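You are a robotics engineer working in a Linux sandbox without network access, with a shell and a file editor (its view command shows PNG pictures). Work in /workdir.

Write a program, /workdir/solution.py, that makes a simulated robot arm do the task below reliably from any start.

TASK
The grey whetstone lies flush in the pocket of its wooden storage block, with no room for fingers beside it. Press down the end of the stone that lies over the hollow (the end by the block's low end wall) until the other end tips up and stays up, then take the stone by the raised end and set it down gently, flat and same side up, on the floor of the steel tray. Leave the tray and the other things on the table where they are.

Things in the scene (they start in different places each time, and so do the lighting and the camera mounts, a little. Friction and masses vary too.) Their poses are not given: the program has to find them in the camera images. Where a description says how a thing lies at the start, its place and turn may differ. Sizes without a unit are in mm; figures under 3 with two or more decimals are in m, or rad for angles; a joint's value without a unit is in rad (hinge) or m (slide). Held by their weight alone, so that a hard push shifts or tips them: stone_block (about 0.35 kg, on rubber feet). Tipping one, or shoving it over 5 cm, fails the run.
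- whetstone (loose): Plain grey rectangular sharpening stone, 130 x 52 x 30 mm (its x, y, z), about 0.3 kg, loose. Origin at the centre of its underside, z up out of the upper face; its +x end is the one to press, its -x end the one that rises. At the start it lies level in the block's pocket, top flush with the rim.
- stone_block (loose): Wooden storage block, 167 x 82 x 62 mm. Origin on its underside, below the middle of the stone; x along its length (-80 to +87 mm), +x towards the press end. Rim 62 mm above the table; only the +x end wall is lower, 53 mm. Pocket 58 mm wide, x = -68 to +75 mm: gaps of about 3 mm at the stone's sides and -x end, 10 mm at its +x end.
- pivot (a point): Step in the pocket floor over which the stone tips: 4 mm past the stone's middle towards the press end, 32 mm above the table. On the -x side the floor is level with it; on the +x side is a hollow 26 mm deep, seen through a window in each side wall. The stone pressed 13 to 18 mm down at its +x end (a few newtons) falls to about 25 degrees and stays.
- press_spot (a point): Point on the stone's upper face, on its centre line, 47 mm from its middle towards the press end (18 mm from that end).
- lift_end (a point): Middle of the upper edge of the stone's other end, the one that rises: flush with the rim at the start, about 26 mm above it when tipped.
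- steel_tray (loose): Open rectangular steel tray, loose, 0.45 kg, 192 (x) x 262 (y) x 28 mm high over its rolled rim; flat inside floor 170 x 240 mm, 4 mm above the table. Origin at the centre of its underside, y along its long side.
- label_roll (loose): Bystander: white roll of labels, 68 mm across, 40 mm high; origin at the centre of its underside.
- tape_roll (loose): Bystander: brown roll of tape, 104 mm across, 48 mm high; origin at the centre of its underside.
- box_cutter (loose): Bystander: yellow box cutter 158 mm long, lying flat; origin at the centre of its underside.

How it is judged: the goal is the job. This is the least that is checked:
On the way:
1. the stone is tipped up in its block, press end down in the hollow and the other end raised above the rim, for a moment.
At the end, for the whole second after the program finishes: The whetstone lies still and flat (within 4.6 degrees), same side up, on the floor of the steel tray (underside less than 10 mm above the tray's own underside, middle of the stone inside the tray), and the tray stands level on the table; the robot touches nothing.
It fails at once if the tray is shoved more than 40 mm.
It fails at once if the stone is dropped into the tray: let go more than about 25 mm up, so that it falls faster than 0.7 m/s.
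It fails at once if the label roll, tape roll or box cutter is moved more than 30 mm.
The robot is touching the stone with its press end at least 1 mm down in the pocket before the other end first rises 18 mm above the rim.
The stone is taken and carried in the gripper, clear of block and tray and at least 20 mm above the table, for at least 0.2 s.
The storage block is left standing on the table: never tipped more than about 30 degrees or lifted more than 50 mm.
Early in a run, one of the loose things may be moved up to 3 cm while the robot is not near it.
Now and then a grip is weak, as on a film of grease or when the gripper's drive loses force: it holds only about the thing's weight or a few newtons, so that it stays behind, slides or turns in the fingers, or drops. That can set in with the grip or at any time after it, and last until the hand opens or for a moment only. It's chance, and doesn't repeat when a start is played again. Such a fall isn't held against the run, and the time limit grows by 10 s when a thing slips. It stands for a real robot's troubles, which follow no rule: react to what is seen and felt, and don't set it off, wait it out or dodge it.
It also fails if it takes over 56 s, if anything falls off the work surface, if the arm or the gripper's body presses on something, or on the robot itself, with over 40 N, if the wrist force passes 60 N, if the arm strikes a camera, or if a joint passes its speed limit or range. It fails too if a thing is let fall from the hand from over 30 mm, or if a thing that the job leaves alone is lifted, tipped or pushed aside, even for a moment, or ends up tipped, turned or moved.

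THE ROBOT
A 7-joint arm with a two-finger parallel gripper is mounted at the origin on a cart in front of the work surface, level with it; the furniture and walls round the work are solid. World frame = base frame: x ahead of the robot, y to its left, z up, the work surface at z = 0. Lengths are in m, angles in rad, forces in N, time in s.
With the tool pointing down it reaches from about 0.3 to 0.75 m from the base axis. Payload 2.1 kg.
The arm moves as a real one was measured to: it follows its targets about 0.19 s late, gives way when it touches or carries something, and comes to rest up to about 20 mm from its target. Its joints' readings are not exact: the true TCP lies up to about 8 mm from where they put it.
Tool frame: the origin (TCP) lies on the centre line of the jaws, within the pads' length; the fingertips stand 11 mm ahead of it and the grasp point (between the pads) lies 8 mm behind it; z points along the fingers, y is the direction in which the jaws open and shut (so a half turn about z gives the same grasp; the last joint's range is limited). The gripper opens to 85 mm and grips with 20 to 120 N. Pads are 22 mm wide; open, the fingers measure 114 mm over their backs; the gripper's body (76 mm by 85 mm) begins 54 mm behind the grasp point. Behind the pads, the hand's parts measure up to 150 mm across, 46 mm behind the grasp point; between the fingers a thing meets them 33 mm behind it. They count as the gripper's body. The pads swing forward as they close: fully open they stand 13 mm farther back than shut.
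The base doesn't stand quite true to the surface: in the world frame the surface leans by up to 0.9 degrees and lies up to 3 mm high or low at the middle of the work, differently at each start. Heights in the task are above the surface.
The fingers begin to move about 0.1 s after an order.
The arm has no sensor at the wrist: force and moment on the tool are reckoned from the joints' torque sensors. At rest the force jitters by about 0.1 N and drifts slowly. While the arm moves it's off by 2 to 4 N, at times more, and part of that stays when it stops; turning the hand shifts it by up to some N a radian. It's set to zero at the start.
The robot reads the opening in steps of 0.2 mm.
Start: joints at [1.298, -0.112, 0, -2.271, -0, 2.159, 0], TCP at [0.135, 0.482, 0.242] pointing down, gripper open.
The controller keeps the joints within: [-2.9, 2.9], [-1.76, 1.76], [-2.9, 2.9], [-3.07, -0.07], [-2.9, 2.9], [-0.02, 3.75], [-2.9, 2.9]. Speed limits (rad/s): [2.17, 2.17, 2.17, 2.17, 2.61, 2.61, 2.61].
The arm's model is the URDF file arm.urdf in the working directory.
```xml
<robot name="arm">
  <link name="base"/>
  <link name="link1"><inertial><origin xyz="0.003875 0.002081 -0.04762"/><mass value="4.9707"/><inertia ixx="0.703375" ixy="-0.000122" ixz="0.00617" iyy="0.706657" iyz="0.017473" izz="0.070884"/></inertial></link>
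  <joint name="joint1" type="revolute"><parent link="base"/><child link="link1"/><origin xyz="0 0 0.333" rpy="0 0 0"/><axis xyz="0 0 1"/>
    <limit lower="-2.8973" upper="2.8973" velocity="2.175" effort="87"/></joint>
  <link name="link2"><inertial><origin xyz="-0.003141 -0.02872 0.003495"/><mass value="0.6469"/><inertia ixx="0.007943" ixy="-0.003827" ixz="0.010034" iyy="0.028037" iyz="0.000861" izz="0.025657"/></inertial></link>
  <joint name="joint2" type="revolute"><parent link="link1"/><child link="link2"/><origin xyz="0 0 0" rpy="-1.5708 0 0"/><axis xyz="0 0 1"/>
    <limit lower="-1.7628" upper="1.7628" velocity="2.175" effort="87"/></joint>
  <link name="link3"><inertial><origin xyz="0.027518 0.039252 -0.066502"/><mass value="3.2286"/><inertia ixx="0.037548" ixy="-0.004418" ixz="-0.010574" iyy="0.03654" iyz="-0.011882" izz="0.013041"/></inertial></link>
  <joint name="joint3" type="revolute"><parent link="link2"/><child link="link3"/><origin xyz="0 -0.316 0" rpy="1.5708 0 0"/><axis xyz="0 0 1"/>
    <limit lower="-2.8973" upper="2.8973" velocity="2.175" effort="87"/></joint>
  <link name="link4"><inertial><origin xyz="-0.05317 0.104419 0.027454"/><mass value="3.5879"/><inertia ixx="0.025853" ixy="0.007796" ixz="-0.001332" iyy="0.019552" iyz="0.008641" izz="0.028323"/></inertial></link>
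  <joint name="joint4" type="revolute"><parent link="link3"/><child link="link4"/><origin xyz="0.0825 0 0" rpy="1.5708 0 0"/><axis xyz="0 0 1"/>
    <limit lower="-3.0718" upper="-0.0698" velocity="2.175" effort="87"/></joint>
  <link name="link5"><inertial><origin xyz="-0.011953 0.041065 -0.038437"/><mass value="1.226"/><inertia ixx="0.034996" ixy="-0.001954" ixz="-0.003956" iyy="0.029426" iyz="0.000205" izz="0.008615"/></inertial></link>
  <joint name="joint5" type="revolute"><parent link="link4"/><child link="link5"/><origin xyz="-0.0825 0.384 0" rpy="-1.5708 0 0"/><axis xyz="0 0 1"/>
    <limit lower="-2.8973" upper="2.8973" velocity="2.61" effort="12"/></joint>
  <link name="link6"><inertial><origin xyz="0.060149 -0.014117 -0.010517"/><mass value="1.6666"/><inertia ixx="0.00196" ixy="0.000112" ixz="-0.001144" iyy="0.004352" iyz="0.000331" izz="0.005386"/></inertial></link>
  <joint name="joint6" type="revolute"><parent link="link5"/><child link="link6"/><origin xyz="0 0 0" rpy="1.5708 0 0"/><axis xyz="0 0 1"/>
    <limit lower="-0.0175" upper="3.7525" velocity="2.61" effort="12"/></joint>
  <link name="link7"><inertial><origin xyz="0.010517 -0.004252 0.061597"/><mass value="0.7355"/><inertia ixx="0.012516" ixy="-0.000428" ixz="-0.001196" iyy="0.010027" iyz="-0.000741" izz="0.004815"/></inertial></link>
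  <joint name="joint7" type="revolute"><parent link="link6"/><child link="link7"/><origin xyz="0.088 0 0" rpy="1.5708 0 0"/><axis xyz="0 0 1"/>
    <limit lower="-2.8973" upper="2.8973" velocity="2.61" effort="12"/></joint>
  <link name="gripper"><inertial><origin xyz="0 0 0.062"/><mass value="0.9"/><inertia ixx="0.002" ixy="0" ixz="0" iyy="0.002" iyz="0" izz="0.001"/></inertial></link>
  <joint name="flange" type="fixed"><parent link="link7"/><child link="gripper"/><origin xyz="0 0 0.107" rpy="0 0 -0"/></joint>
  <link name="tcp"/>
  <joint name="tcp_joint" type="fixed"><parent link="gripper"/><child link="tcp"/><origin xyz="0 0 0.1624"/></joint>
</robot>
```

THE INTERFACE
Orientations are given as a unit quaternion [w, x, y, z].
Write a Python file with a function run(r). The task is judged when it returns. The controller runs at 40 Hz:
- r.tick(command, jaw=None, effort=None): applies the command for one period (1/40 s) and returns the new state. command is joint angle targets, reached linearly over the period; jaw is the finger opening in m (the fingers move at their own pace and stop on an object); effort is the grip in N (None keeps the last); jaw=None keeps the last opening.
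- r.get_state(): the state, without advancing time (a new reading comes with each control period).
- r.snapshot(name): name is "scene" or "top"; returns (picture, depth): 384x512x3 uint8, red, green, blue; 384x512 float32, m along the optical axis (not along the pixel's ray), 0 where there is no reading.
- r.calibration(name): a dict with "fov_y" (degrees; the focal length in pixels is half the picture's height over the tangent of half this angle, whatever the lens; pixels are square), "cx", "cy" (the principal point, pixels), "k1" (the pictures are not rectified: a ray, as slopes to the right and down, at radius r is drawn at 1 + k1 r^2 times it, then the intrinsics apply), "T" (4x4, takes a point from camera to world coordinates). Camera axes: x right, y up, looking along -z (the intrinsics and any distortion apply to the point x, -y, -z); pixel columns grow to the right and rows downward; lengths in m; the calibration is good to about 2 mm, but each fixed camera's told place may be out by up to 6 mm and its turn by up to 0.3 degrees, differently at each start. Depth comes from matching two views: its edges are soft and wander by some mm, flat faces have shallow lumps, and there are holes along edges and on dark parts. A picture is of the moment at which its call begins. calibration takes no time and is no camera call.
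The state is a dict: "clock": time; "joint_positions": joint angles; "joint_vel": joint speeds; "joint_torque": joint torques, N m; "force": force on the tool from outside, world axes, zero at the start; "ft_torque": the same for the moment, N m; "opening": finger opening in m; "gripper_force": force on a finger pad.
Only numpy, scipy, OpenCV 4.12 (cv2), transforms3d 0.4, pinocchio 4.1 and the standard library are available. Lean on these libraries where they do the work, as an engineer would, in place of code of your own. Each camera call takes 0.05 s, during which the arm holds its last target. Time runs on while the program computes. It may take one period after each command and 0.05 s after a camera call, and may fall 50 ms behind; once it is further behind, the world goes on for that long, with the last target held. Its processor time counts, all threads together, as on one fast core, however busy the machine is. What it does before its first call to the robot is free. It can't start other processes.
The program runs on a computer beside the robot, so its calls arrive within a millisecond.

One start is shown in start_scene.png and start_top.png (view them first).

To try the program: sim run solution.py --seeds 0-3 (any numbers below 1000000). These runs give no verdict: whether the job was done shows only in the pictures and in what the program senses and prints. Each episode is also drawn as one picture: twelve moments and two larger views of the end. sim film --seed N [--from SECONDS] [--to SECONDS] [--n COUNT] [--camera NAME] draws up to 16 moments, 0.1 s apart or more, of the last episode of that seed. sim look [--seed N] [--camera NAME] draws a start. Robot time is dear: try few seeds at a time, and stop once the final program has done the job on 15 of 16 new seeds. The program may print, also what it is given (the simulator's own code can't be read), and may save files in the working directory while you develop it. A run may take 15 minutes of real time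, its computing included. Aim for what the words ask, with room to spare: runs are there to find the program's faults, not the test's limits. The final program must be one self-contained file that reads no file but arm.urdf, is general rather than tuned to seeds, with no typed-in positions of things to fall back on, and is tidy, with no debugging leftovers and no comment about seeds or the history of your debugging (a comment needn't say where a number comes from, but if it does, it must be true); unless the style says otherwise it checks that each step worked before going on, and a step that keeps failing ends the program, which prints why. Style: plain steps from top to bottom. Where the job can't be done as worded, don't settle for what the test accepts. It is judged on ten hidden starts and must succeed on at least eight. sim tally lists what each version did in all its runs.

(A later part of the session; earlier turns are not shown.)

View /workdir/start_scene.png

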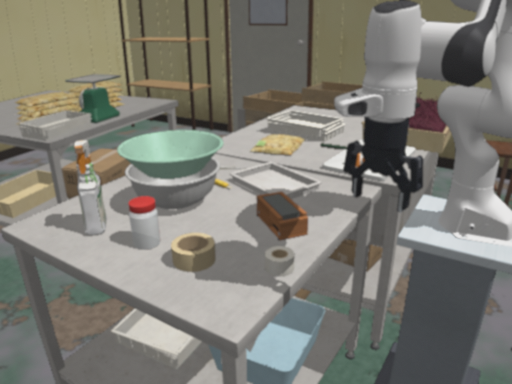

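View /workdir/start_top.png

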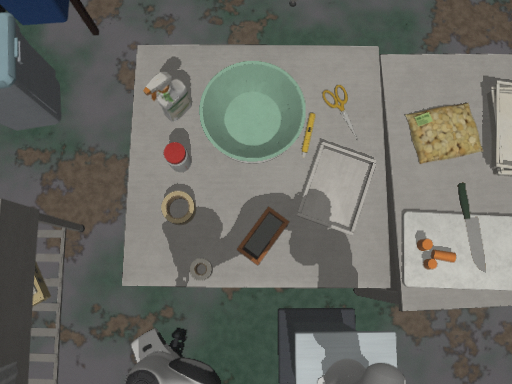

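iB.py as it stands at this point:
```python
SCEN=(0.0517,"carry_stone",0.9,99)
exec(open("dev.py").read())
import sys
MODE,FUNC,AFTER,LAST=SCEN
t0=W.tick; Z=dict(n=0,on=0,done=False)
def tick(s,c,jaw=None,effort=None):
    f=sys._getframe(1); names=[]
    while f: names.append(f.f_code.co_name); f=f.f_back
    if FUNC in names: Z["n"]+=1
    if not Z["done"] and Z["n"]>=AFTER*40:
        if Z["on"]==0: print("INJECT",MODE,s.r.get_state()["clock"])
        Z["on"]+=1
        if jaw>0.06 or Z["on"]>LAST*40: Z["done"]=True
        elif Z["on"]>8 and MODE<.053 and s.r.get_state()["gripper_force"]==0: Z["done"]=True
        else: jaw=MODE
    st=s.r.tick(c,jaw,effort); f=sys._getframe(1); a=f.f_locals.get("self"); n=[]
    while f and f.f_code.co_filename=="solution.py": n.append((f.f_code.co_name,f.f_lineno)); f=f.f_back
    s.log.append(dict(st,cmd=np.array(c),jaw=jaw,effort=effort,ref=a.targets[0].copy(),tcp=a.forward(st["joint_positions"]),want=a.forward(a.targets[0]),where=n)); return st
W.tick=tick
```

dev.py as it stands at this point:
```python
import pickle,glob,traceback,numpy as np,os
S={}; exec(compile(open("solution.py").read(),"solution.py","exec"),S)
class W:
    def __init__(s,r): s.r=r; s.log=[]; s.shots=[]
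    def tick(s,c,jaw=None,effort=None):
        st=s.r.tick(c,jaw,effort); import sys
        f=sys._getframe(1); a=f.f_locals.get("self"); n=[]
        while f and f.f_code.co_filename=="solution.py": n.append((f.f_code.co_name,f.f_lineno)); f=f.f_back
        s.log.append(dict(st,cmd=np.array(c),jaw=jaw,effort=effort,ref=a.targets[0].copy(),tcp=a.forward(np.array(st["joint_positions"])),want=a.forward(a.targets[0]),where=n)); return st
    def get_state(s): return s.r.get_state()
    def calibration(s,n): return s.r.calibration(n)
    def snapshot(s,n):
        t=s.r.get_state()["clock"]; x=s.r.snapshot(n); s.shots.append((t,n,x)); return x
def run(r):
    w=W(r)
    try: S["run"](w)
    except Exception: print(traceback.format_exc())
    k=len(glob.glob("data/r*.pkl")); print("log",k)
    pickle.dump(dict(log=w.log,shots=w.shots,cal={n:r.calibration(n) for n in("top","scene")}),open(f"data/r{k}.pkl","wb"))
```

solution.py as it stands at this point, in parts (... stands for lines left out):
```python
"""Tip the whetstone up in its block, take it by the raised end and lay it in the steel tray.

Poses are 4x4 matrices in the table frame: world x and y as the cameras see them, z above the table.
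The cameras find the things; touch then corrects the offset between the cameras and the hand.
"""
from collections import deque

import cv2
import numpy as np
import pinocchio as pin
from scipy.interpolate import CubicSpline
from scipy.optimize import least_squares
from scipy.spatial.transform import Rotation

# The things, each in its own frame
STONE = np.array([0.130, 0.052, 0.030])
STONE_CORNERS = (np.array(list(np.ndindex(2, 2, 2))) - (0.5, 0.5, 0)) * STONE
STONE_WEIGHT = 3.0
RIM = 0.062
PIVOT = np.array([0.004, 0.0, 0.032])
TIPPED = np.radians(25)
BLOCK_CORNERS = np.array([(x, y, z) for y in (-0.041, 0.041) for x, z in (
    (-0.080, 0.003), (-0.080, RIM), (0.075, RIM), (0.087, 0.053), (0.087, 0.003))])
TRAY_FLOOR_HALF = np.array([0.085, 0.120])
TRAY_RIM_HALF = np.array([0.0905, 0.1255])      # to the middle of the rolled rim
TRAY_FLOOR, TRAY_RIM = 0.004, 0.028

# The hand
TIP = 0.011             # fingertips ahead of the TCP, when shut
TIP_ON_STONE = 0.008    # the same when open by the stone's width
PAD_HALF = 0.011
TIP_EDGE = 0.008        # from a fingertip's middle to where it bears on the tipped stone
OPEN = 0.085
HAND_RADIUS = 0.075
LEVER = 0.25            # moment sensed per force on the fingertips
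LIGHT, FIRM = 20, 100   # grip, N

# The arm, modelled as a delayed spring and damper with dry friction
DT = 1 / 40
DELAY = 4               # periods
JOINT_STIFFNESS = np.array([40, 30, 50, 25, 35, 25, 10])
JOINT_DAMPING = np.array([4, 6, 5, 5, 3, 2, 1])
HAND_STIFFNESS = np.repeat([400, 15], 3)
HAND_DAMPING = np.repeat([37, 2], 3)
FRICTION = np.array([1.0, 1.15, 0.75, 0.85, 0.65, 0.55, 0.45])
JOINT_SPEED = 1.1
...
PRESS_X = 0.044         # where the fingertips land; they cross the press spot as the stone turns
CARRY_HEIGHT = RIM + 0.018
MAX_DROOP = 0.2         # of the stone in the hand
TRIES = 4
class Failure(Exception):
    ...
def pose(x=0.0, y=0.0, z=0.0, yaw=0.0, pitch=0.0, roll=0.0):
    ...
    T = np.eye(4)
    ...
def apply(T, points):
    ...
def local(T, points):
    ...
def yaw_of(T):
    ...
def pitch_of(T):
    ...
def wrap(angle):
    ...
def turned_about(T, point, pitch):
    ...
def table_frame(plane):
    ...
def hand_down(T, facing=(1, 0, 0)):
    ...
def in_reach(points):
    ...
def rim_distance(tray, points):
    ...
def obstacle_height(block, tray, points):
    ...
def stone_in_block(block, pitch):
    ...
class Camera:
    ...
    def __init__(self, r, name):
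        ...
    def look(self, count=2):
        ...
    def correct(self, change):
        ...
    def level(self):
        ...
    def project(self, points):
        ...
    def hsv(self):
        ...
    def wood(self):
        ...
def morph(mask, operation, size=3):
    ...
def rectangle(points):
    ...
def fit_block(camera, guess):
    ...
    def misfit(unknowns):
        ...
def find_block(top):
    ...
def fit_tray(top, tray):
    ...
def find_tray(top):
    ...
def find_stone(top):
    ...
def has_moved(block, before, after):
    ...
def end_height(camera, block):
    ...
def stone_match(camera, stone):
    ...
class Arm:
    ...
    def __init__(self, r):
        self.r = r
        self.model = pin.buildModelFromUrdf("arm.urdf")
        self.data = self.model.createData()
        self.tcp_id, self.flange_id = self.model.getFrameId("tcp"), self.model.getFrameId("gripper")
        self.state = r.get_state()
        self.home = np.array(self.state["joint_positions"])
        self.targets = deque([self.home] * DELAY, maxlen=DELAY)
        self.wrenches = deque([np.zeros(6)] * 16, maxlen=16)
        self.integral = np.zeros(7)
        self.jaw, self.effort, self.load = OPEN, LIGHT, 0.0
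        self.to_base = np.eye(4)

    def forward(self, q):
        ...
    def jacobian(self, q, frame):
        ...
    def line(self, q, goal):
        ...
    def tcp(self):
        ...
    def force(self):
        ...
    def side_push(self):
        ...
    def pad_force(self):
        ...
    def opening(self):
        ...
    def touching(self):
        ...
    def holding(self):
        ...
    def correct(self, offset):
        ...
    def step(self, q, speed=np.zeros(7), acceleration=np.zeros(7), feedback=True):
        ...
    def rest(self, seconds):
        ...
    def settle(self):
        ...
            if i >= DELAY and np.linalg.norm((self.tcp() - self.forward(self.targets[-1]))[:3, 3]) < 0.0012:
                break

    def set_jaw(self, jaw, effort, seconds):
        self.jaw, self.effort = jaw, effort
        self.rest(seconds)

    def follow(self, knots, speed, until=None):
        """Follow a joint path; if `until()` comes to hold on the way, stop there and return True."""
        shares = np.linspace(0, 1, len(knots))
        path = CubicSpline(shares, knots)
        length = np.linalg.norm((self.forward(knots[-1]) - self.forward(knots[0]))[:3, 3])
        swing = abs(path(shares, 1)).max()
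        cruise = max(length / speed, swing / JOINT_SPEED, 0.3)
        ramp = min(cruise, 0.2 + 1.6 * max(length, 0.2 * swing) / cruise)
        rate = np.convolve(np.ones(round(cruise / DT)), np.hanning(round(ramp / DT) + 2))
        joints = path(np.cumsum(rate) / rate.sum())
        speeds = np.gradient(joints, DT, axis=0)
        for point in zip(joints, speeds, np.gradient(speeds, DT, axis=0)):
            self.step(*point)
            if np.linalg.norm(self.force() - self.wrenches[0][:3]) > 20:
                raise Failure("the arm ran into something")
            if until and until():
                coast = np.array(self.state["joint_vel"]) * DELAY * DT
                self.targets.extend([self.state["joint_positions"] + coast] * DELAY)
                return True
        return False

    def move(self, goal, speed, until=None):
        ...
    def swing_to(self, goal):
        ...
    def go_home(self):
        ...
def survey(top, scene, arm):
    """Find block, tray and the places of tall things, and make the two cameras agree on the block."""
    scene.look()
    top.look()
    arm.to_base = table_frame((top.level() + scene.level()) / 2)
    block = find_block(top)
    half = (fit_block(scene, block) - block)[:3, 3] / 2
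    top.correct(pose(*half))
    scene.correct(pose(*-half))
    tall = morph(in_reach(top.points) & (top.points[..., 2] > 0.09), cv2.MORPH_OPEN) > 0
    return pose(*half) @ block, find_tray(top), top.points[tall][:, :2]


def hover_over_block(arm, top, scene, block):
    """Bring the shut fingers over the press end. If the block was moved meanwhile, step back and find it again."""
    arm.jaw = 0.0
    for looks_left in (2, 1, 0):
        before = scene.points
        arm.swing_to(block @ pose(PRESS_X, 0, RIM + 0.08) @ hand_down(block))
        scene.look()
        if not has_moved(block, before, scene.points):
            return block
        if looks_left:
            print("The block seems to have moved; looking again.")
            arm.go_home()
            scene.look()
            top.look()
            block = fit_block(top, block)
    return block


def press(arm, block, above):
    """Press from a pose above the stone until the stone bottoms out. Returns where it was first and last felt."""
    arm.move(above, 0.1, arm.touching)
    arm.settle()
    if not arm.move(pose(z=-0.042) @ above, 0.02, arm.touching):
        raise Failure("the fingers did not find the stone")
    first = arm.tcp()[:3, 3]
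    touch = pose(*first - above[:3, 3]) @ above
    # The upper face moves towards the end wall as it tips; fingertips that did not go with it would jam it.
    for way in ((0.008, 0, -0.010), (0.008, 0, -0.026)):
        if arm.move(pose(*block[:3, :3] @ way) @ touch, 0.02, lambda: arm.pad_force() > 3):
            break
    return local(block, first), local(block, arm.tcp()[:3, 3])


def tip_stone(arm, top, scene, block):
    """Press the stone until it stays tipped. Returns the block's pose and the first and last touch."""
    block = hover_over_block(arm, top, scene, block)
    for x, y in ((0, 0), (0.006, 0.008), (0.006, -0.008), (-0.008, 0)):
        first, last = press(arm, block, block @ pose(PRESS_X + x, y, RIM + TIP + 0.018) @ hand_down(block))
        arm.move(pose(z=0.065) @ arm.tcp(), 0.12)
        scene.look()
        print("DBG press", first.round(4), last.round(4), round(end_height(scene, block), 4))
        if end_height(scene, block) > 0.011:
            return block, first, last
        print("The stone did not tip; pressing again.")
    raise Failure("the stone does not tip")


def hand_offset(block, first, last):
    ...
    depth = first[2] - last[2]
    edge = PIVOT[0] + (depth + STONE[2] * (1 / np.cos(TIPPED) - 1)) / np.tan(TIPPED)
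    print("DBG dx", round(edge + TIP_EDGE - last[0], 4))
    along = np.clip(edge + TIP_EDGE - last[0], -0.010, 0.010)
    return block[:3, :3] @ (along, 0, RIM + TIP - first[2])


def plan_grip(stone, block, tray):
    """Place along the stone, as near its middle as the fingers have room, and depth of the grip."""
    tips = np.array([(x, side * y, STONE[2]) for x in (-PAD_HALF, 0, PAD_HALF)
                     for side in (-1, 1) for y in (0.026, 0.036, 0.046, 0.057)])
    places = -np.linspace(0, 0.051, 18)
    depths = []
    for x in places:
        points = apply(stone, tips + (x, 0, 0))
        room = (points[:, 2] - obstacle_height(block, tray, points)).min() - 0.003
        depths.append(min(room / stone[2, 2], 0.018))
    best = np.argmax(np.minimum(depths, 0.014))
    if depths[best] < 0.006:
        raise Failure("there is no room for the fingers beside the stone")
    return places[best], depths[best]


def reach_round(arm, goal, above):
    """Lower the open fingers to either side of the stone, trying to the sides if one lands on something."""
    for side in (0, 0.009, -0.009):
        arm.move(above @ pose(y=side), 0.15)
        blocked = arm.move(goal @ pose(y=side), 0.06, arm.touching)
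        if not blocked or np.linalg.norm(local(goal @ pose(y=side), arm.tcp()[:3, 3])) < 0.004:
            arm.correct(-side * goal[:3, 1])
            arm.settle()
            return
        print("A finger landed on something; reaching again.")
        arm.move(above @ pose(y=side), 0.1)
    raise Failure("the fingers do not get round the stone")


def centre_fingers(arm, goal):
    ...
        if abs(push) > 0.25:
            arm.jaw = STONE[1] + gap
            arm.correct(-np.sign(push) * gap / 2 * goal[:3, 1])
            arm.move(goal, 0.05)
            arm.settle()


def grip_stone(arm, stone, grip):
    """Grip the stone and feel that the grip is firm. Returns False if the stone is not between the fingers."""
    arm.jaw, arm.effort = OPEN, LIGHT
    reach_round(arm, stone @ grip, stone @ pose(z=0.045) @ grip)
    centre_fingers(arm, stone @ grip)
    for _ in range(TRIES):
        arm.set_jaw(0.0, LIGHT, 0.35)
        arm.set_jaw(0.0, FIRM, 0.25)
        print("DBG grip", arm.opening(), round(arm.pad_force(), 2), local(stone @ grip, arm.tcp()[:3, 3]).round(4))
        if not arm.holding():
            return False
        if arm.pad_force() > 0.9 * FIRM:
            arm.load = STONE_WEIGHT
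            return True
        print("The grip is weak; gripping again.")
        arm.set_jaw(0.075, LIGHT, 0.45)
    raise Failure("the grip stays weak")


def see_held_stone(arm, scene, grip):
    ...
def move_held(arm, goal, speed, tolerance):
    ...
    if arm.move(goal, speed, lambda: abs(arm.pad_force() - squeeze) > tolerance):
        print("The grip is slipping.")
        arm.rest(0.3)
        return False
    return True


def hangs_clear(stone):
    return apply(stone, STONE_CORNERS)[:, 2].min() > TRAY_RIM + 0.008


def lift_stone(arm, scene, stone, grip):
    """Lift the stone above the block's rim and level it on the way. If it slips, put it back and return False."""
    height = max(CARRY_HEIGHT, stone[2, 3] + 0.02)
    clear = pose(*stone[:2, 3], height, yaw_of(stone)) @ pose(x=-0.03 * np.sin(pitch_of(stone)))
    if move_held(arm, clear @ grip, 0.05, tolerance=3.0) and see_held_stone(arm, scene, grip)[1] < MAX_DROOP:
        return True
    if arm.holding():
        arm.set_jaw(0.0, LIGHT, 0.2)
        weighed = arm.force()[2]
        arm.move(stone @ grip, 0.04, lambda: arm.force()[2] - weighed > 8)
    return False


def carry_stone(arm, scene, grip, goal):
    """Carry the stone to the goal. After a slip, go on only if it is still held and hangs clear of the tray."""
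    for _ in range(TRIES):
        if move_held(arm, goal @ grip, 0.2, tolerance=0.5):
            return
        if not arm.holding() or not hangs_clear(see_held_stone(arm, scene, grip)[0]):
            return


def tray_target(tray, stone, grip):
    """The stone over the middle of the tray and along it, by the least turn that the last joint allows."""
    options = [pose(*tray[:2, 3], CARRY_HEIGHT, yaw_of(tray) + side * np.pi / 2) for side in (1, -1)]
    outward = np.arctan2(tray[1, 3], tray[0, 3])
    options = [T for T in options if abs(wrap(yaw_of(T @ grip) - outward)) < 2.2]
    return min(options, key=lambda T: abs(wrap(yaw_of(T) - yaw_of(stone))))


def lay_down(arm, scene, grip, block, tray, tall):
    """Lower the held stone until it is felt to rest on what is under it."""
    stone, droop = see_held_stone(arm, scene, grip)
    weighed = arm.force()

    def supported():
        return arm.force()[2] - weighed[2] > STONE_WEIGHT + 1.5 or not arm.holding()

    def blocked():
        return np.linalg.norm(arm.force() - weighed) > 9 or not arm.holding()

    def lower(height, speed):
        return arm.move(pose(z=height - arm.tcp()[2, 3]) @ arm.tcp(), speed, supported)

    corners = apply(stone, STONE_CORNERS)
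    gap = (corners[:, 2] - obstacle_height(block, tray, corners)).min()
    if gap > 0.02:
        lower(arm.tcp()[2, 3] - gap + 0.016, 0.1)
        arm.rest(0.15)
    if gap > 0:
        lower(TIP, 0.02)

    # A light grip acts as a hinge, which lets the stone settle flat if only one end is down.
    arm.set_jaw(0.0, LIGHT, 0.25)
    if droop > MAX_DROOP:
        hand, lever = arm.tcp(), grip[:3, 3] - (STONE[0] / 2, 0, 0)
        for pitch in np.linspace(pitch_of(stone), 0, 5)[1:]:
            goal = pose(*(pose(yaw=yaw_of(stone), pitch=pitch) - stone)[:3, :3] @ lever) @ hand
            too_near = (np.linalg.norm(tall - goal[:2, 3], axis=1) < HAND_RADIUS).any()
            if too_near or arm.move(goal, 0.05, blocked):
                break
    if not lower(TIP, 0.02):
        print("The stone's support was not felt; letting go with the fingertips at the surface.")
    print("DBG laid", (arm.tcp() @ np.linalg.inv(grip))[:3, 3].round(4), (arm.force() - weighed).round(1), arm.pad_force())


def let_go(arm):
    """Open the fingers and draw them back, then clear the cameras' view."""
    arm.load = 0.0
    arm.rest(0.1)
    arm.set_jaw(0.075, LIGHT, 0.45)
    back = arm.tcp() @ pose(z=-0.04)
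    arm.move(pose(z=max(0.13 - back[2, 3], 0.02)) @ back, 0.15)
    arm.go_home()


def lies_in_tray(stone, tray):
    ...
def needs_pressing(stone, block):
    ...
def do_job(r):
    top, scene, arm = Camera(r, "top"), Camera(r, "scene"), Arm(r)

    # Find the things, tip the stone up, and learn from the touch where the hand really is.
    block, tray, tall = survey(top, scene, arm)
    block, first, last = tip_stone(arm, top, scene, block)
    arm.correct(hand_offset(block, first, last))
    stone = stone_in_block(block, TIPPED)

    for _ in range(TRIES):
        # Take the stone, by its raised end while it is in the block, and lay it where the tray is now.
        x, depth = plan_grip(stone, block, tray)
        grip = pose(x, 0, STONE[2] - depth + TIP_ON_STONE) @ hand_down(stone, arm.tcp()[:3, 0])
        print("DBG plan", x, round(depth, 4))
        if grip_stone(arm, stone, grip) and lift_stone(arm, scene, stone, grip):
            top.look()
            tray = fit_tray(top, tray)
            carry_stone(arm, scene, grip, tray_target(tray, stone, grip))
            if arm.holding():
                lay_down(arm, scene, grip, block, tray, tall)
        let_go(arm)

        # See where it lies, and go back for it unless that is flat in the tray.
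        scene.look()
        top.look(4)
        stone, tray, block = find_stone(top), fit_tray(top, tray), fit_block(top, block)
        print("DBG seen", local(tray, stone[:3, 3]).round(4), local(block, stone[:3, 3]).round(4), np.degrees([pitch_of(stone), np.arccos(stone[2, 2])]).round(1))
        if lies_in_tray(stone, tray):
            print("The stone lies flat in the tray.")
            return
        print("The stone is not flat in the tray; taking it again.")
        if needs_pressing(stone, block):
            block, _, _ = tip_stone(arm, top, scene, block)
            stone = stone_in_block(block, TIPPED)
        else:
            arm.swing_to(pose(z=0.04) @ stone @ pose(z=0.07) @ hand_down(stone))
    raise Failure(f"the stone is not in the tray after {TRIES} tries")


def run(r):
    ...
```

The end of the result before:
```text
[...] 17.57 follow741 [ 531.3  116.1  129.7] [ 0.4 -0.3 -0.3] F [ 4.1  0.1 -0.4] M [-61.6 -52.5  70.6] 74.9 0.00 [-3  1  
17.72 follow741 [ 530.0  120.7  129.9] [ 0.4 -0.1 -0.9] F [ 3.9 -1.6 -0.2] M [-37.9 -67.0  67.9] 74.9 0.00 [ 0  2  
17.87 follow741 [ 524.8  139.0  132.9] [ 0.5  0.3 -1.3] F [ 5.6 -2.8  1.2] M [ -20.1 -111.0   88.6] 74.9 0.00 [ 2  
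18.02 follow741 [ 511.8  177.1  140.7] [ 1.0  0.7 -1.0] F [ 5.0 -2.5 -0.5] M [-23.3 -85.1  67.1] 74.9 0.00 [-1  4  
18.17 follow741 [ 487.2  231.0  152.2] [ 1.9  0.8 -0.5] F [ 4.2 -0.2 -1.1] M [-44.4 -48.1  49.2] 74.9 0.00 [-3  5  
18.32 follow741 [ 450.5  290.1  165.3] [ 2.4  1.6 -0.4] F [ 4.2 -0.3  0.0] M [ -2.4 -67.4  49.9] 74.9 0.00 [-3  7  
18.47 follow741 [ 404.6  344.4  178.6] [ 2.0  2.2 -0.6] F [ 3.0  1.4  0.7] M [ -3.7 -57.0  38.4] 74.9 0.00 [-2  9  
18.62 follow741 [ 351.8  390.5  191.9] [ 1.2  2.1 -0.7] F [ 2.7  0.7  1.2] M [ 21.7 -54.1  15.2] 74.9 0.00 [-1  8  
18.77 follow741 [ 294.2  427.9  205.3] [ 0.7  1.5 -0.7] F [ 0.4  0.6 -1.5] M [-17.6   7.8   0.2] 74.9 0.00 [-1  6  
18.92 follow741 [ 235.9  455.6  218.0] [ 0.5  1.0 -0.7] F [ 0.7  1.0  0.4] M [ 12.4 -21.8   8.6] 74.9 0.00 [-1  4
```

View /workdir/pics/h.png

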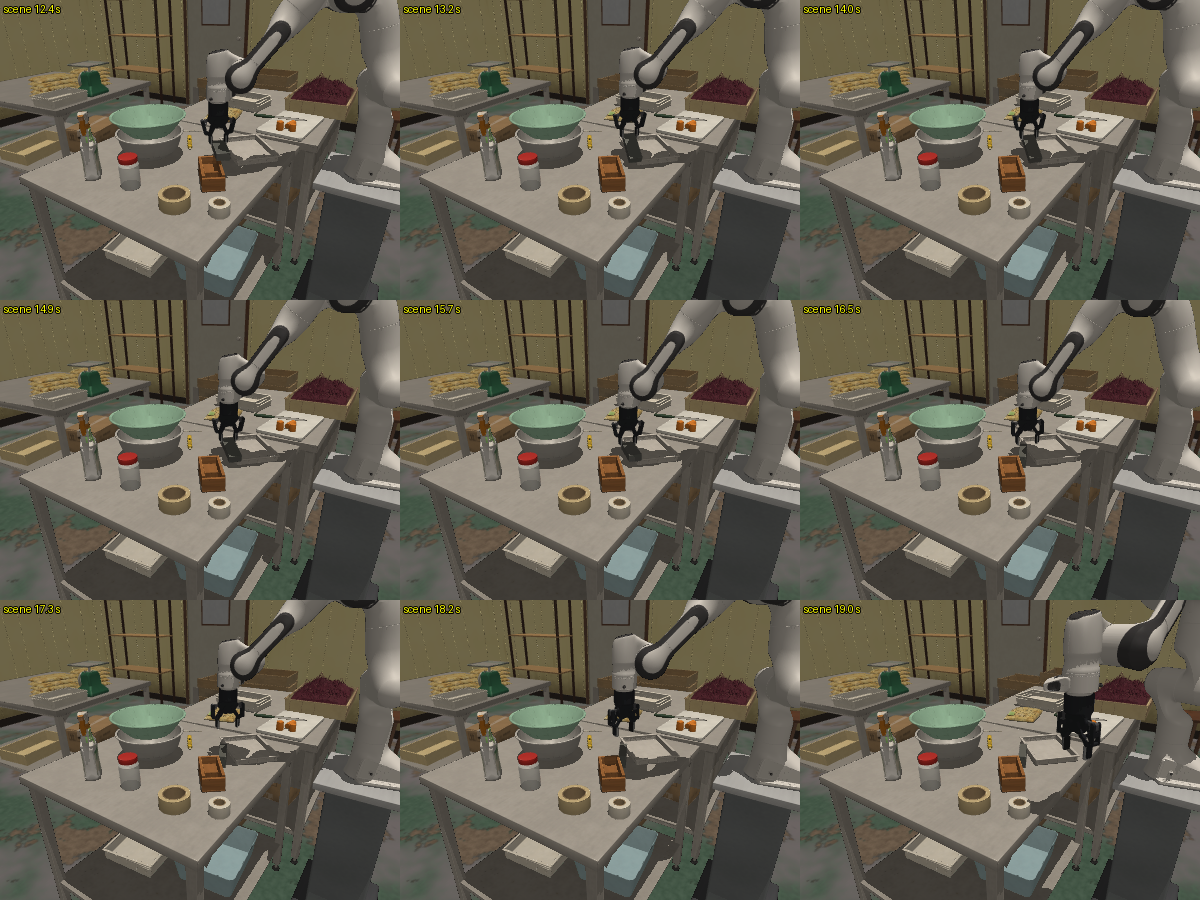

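```bash
cd /workdir; cat > ed9.py <<'E'
exec(open("ed1.py").read().split("rep('''")[0])
between("def hangs_clear","def lift_stone",'''def hangs_clear(stone, block):
    """Whether the held stone's far end is out of the pocket and higher than the tray's rim."""
    x, y, z = local(block, apply(stone, FAR_END))
    in_pocket = abs(x) < 0.075 and abs(y) < 0.015 and z < RIM
    return z > TRAY_RIM + 0.008 and not in_pocket


''')
rep("STONE_WEIGHT = 3.0","FAR_END = np.array([STONE[0] / 2, 0, 0])        # lower edge of the end that is not gripped\nSTONE_WEIGHT = 3.0")
rep("def carry_stone(arm, scene, grip, goal):","def carry_stone(arm, scene, grip, block, goal):")
rep("carry_stone(arm, scene, grip, tray_target","carry_stone(arm, scene, grip, block, tray_target")
rep("hangs_clear(see_held_stone(arm, scene, grip)[0])","hangs_clear(see_held_stone(arm, scene, grip)[0], block)")
rep("is still held and hangs clear of the tray.","is still held and hangs clear.")
rep("def lay_down(",'''def sidestep(stone, block, tray):
    """The least sideways shift that gives a drooping stone level ground, with no edge to roll off."""
    end = apply(stone, FAR_END)
    flat = pose(*end[:2], yaw=yaw_of(stone))
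    bed = np.stack(np.mgrid[-STONE[0]:0.001:0.005, -0.04:0.041:0.005, :1], axis=-1).reshape(-1, 3)
    for y in sorted(np.linspace(-0.06, 0.06, 13), key=abs):
        way = np.linspace(0, (0, y + np.sign(y) * STONE[1] / 2, 0), 12)
        if (obstacle_height(block, tray, apply(flat, bed + (0, y, 0))).max() <= TRAY_FLOOR
                and obstacle_height(block, tray, apply(flat, way)).max() < end[2] + 0.015):
            return pose(*y * flat[:3, 1])
    return np.eye(4)


def lay_down(''')
between("    stone, droop = see_held_stone(arm, scene, grip)\n    weighed","    def supported",'''    stone, droop = see_held_stone(arm, scene, grip)
    if droop > MAX_DROOP:
        shift = sidestep(stone, block, tray)
        print("DBG sidestep", shift[:2, 3])
        arm.move(shift @ arm.tcp(), 0.06)
        stone = shift @ stone
    weighed = arm.force()

''')
between("    if droop > MAX_DROOP:\n        hand, lever","        for pitch in",'''    stone, droop = see_held_stone(arm, scene, grip)
    if droop > MAX_DROOP and apply(stone, STONE_CORNERS)[:, 2].max() > TRAY_FLOOR + STONE[2] + 0.015:
        # Bring the hand round the end that is down, as far as there is room.
        hand, lever = arm.tcp(), grip[:3, 3] - FAR_END
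''')
rep("RIM + TIP + 0.018)","RIM + TIP + 0.024)")
rep("pose(z=-0.042) @ above","pose(z=-0.048) @ above")
open("solution.py","w").write(s)
E
python3 ed9.py
mk(){ echo "SCEN=$2" > $1.py; cat inj.py >> $1.py; }
mk iE '(0.05185,"carry_stone",0.03,99)'; mk iF '(0.05185,"lay_down",0.4,99)'
sim run iB.py --seeds 18; sim run iE.py --seeds 19; sim run iF.py --seeds 20
```

```text
seed 18: ran (26.19 s, 0.29 s of it while the program computed)
  peaks (forces smoothed over 0.04 s; joint_speed as a share of its limit): {'wrist_N': 7.78, 'joint_speed': 0.43}
  printed:
    DBG press [ 0.0437 -0.0006  0.0863] [ 0.0509 -0.0005  0.0701] 0.0188
    DBG dx 0.0026
    DBG plan -0.051 0.0141
    DBG gap 0.0032
    DBG grip 0.049413000000000006 102.2 [ 0.     -0.001  -0.0009]
    DBG held [ 0.82  0.3  -0.01 -0.03  0.19  0.25  0.18  0.1   0.05  0.05] 0.049232000000000005 103.32
    INJECT 0.0517 12.9083
    The grip is slipping.
    DBG held [-0.05  0.08  0.23  0.2   0.6   0.36  0.18  0.11  0.09  0.04] 0.051766 9.79
    DBG held [0.05 0.2  0.34 0.38 0.75 0.41 0.23 0.14 0.11 0.08] 0.051766 9.79
    DBG sidestep [0.03765808 0.03289178]
    DBG held [-0.24 -0.24 -0.11  0.13  0.27  0.21  0.56  0.38  0.22  0.15] 0.051766 8.44
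    DBG laid [0.5561 0.1613 0.0037] [-1.2 -0.5  5. ] 8.86942058801651
    DBG seen [ 0.1495  0.0379 -0.001 ] [-0.1833  0.0514 -0.001 ] [2.3 2.3]
    The stone is not flat in the tray; taking it again.
    Stopped: there is no room for the fingers beside the stone.
    log 23
seed 18 drawn, picture: /workdir/pics/film_38_18.png
1 run
seed 19: ran (37.58 s, 0.3 s of it while the program computed)
  peaks (forces smoothed over 0.04 s; joint_speed as a share of its limit): {'wrist_N': 9.65, 'joint_speed': 0.44}
  printed:
    DBG press [ 0.0441 -0.0005  0.0772] [0.0514 0.0001 0.0602] 0.0252
    DBG dx 0.0037
    DBG plan -0.051 0.0141
    DBG gap 0.0012
    DBG grip 0.049232000000000005 103.64 [-0.0001 -0.0008 -0.0009]
    DBG held [ 0.85  0.47  0.06 -0.02  0.25  0.17  0.21  0.04  0.02  0.01] 0.049232000000000005 103.81
    INJECT 0.05185 12.5417
    The grip is slipping.
    DBG held [0.1  0.34 0.54 0.47 0.84 0.49 0.32 0.23 0.18 0.14] 0.051947 5.57
    DBG held [0.13 0.36 0.58 0.54 0.88 0.5  0.29 0.21 0.18 0.14] 0.051947 5.57
    DBG sidestep [0. 0.]
    DBG held [0.11 0.36 0.56 0.56 0.86 0.44 0.27 0.2  0.17 0.13] 0.051947 5.56
    DBG laid [0.505  0.3355 0.069 ] [-5.2  1.   8.1] 5.850190445780754
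    DBG seen [0.1314 0.2899 0.0354] [0.     0.0008 0.0354] [20.5 20.5]
    The stone is not flat in the tray; taking it again.
    DBG plan -0.051 0.0134
    DBG gap 0.0023
    DBG grip 0.049232000000000005 102.48 [-0.0001 -0.0008 -0.0007]
    DBG held [ 0.87  0.41  0.06 -0.04  0.16  0.19  0.17  0.04  0.02  0.01] 0.049232000000000005 103.56
    The grip is slipping.
    DBG held [ 0.32  0.62  0.21 -0.04 -0.14 -0.2  -0.1   0.    0.12  0.06] 0.048689 103.57
    DBG held [ 0.33  0.64  0.22 -0.03 -0.15 -0.2  -0.13 -0.05  0.07  0.1 ] 0.048689 103.57
    DBG held [ 0.66  0.54  0.17  0.1   0.05  0.02  0.    0.01  0.01 -0.03] 0.048689 104.3
    DBG laid [0.5413 0.0392 0.0097] [-1.7  1.7  4.9] 104.29795861244202
    DBG seen [0.0028 0.0089 0.002 ] [-0.2783  0.1344  0.002 ] [2.3 2.3]
    The stone lies flat in the tray.
    log 24
seed 19 drawn, picture: /workdir/pics/film_39_19.png
1 run
seed 20: ran (24.91 s, 0.36 s of it while the program computed)
  peaks (forces smoothed over 0.04 s; joint_speed as a share of its limit): {'wrist_N': 6.12, 'joint_speed': 0.51}
  printed:
    DBG press [ 0.0439 -0.0006  0.0715] [0.0517 0.0003 0.0526] 0.0157
    DBG dx 0.0076
    DBG plan -0.051 0.0141
    DBG gap 0.0103
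    DBG push -1.37 0.57 0.058101
    DBG grip 0.049232000000000005 103.17 [ 0.0004 -0.0007 -0.0005]
    DBG held [0.73 0.42 0.3  0.31 0.3  0.28 0.28 0.28 0.22 0.17] 0.049232000000000005 103.72
    DBG held [ 0.41  0.41  0.29  0.07 -0.18 -0.32 -0.32 -0.21 -0.29 -0.36] 0.049232000000000005 103.78
    INJECT 0.05185 17.4417
    DBG held [0.47 0.67 0.74 0.65 0.52 0.38 0.25 0.19 0.13 0.12] 0.051947 4.64
    DBG laid [ 0.5299 -0.0067  0.0124] [0.5 2.2 4.6] 4.6132805943489075
    DBG seen [-0.0004  0.0012  0.0023] [0.0195 0.2131 0.0023] [0.2 0.2]
    The stone lies flat in the tray.
    log 25
seed 20 drawn, picture: /workdir/pics/film_40_20.png
1 run
```

```bash
cd /workdir; cat > ed10.py <<'E'
exec(open("ed1.py").read().split("rep('''")[0])
between("def plan_grip","def reach_round",'''def plan_grip(stone, block, tray, facing):
    """Choose where to grip: as near the stone's middle and with the jaws as wide as there is room for.

    Returns the stone's pose with the gripped end as -x, the hand's pose in that frame, and the opening.
    """
    plans = []
    for opening, x, yaw in product((OPEN, 0.070), np.linspace(0, -0.051, 18), (0, np.pi)):
        turned = stone @ pose(yaw=yaw)
        across = np.linspace(STONE[1] / 2, opening / 2 + FINGER, 4)
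        tips = apply(turned, list(product((x - PAD_HALF, x, x + PAD_HALF), np.r_[across, -across], STONE[2:])))
        room = (tips[:, 2] - obstacle_height(block, tray, tips)).min() - 0.003
        plans.append((min(room / stone[2, 2], 0.018), turned, x, opening))
    depth, turned, x, opening = max(plans, key=lambda plan: min(plan[0], 0.014))
    print("DBG plan", x, round(depth, 4), opening)
    if depth < 0.006:
        raise Failure("there is no room for the fingers beside the stone")
    return turned, pose(x, 0, STONE[2] - depth + TIP_ON_STONE) @ hand_down(turned, facing), opening


''')
rep("from collections import deque\n","from collections import deque\nfrom itertools import product\n")
rep("PAD_HALF = 0.011\n","PAD_HALF = 0.011\nFINGER = 0.0145         # thickness\n")
between("        x, depth = plan_grip","            top.look()\n            tray",'''        stone, grip, opening = plan_grip(stone, block, tray, facing=arm.tcp()[:3, 0])
        if grip_stone(arm, stone, grip, opening) and lift_stone(arm, scene, stone, grip):
''')
rep("def grip_stone(arm, stone, grip):","def grip_stone(arm, stone, grip, opening):")
rep("    arm.jaw, arm.effort = OPEN, LIGHT\n    reach","    arm.jaw, arm.effort = opening, LIGHT\n    reach")
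rep("        arm.set_jaw(0.0, LIGHT, 0.35)\n","        arm.set_jaw(0.0, LIGHT, 0.35)\n        arm.light_opening = arm.opening()\n")
rep("self.jaw, self.effort, self.load = OPEN, LIGHT, 0.0\n","self.jaw, self.effort, self.load = OPEN, LIGHT, 0.0\n        self.light_opening = 0.0\n")
rep("    def follow(",'''    def loosen(self):
        """Ease a firm grip back to a light one, in which the stone can turn as on a hinge."""
        self.set_jaw(self.light_opening, LIGHT, 0.25)

    def follow(''')
rep("arm.set_jaw(0.0, LIGHT, 0.2)\n","arm.loosen()\n")
rep('''    # A light grip acts as a hinge, which lets the stone settle flat if only one end is down.
    arm.set_jaw(0.0, LIGHT, 0.25)
''','''    # If only one end is down, the loosened grip lets the other follow.
    arm.loosen()
''')
s=s.replace("arm.set_jaw(0.075, LIGHT, 0.45)","arm.set_jaw(RELEASE, LIGHT, 0.45)")
rep("OPEN = 0.085\n","OPEN, RELEASE = 0.085, 0.070\n")
rep("product((OPEN, 0.070)","product((OPEN, RELEASE)")
s=s.replace("RELEASE","NARROW")
open("solution.py","w").write(s)
E
python3 ed10.py
mk(){ echo "SCEN=$2" > $1.py; cat inj.py >> $1.py; }
mk iG '(0.0517,"carry_stone",0.8,0.3)'
sim run iB.py --seeds 18; sim run iG.py --seeds 21; sim run dev.py --seeds 22
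```

```text
seed 18: ran (26.12 s, 0.25 s of it while the program computed)
  peaks (forces smoothed over 0.04 s; joint_speed as a share of its limit): {'wrist_N': 7.96, 'joint_speed': 0.43}
  printed:
    DBG press [ 0.0437 -0.0006  0.0863] [ 0.0509 -0.0005  0.0701] 0.0198
    DBG dx 0.0026
    DBG plan -0.051 0.0141 0.085
    DBG gap 0.0032
    DBG grip 0.049413000000000006 102.2 [ 0.     -0.001  -0.0009]
    DBG held [ 0.81  0.39 -0.01 -0.07  0.21  0.21  0.17  0.1   0.05  0.04] 0.049232000000000005 103.33
    INJECT 0.0517 12.8333
    The grip is slipping.
    DBG held [-0.    0.17  0.32  0.3   0.71  0.45  0.24  0.17  0.12  0.1 ] 0.051766 9.77
    DBG held [0.01 0.12 0.31 0.34 0.75 0.48 0.26 0.16 0.13 0.08] 0.051766 9.77
    DBG sidestep [0.0375371  0.03302978]
    DBG held [-0.2  -0.19 -0.04  0.22  0.3   0.27  0.6   0.37  0.25  0.19] 0.051766 8.44
    DBG laid [0.5559 0.1613 0.0037] [-1.   0.2  5.3] 8.875951319932938
    DBG seen [ 0.1496  0.0373 -0.0011] [-0.1839  0.0508 -0.0011] [2.6 2.6]
    The stone is not flat in the tray; taking it again.
    DBG plan -0.051 -0.0003 0.085
    Stopped: there is no room for the fingers beside the stone.
    log 26
seed 18 drawn, picture: /workdir/pics/film_41_18.png
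1 run
seed 21: ran (24.98 s, 0.28 s of it while the program computed)
  peaks (forces smoothed over 0.04 s; joint_speed as a share of its limit): {'wrist_N': 6.46, 'joint_speed': 0.42}
  printed:
    DBG press [ 0.0436 -0.0003  0.0751] [ 0.0518 -0.0008  0.0583] 0.0196
    DBG dx 0.0028
    DBG plan -0.051 0.0141 0.085
    DBG gap 0.0032
    DBG grip 0.049413000000000006 102.83 [ 0.0002 -0.0007 -0.0008]
    DBG held [ 0.77  0.29 -0.   -0.03  0.3   0.28  0.25  0.16  0.1   0.07] 0.049232000000000005 103.45
    INJECT 0.0517 13.55
    The grip is slipping.
    DBG held [0.48 0.78 0.46 0.18 0.06 0.1  0.15 0.16 0.08 0.05] 0.050137 70.58
    The grip is slipping.
    DBG held [0.46 0.73 0.39 0.14 0.04 0.08 0.14 0.16 0.07 0.04] 0.049232000000000005 104.11
    DBG held [ 0.2   0.56  0.35  0.04 -0.14 -0.21 -0.08 -0.02  0.07  0.01] 0.049232000000000005 104.1
    DBG held [0.71 0.82 0.3  0.15 0.12 0.1  0.09 0.08 0.08 0.06] 0.051585000000000006 14.06
    DBG laid [0.4789 0.0266 0.006 ] [-0.1 -0.3  4.8] 14.876077026128769
    DBG seen [-0.0016  0.0043  0.0037] [-0.2305  0.1244  0.0037] [1.2 1.2]
    The stone lies flat in the tray.
    log 27
seed 21 drawn, picture: /workdir/pics/film_42_21.png
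1 run
seed 22: ran (24.12 s, 0.28 s of it while the program computed)
  peaks (forces smoothed over 0.04 s; joint_speed as a share of its limit): {'wrist_N': 6.48, 'joint_speed': 0.43}
  printed:
    DBG press [0.0435 0.0001 0.0762] [0.0511 0.0001 0.0577] 0.0172
    DBG dx 0.0073
    DBG plan -0.051 0.0141 0.085
    DBG gap 0.0072
    DBG push 0.87 0.41 0.055024
    DBG grip 0.049413000000000006 103.18 [0.0009 0.0001 0.0001]
    DBG held [0.69 0.47 0.28 0.37 0.35 0.31 0.27 0.28 0.26 0.21] 0.049413000000000006 103.52
    DBG held [ 0.6   0.33 -0.01 -0.18 -0.3  -0.35 -0.28 -0.18 -0.11 -0.09] 0.049413000000000006 103.57
    DBG held [0.79 0.5  0.23 0.16 0.13 0.1  0.08 0.07 0.06 0.04] 0.051585000000000006 19.87
    DBG laid [0.5541 0.0832 0.0048] [-1.4  1.1  4.7] 20.15691429376602
    DBG seen [0.0018 0.0052 0.0016] [0.0405 0.2208 0.0016] [0. 0.]
    The stone lies flat in the tray.
    log 28
seed 22 drawn, picture: /workdir/pics/film_43_22.png
1 run
```

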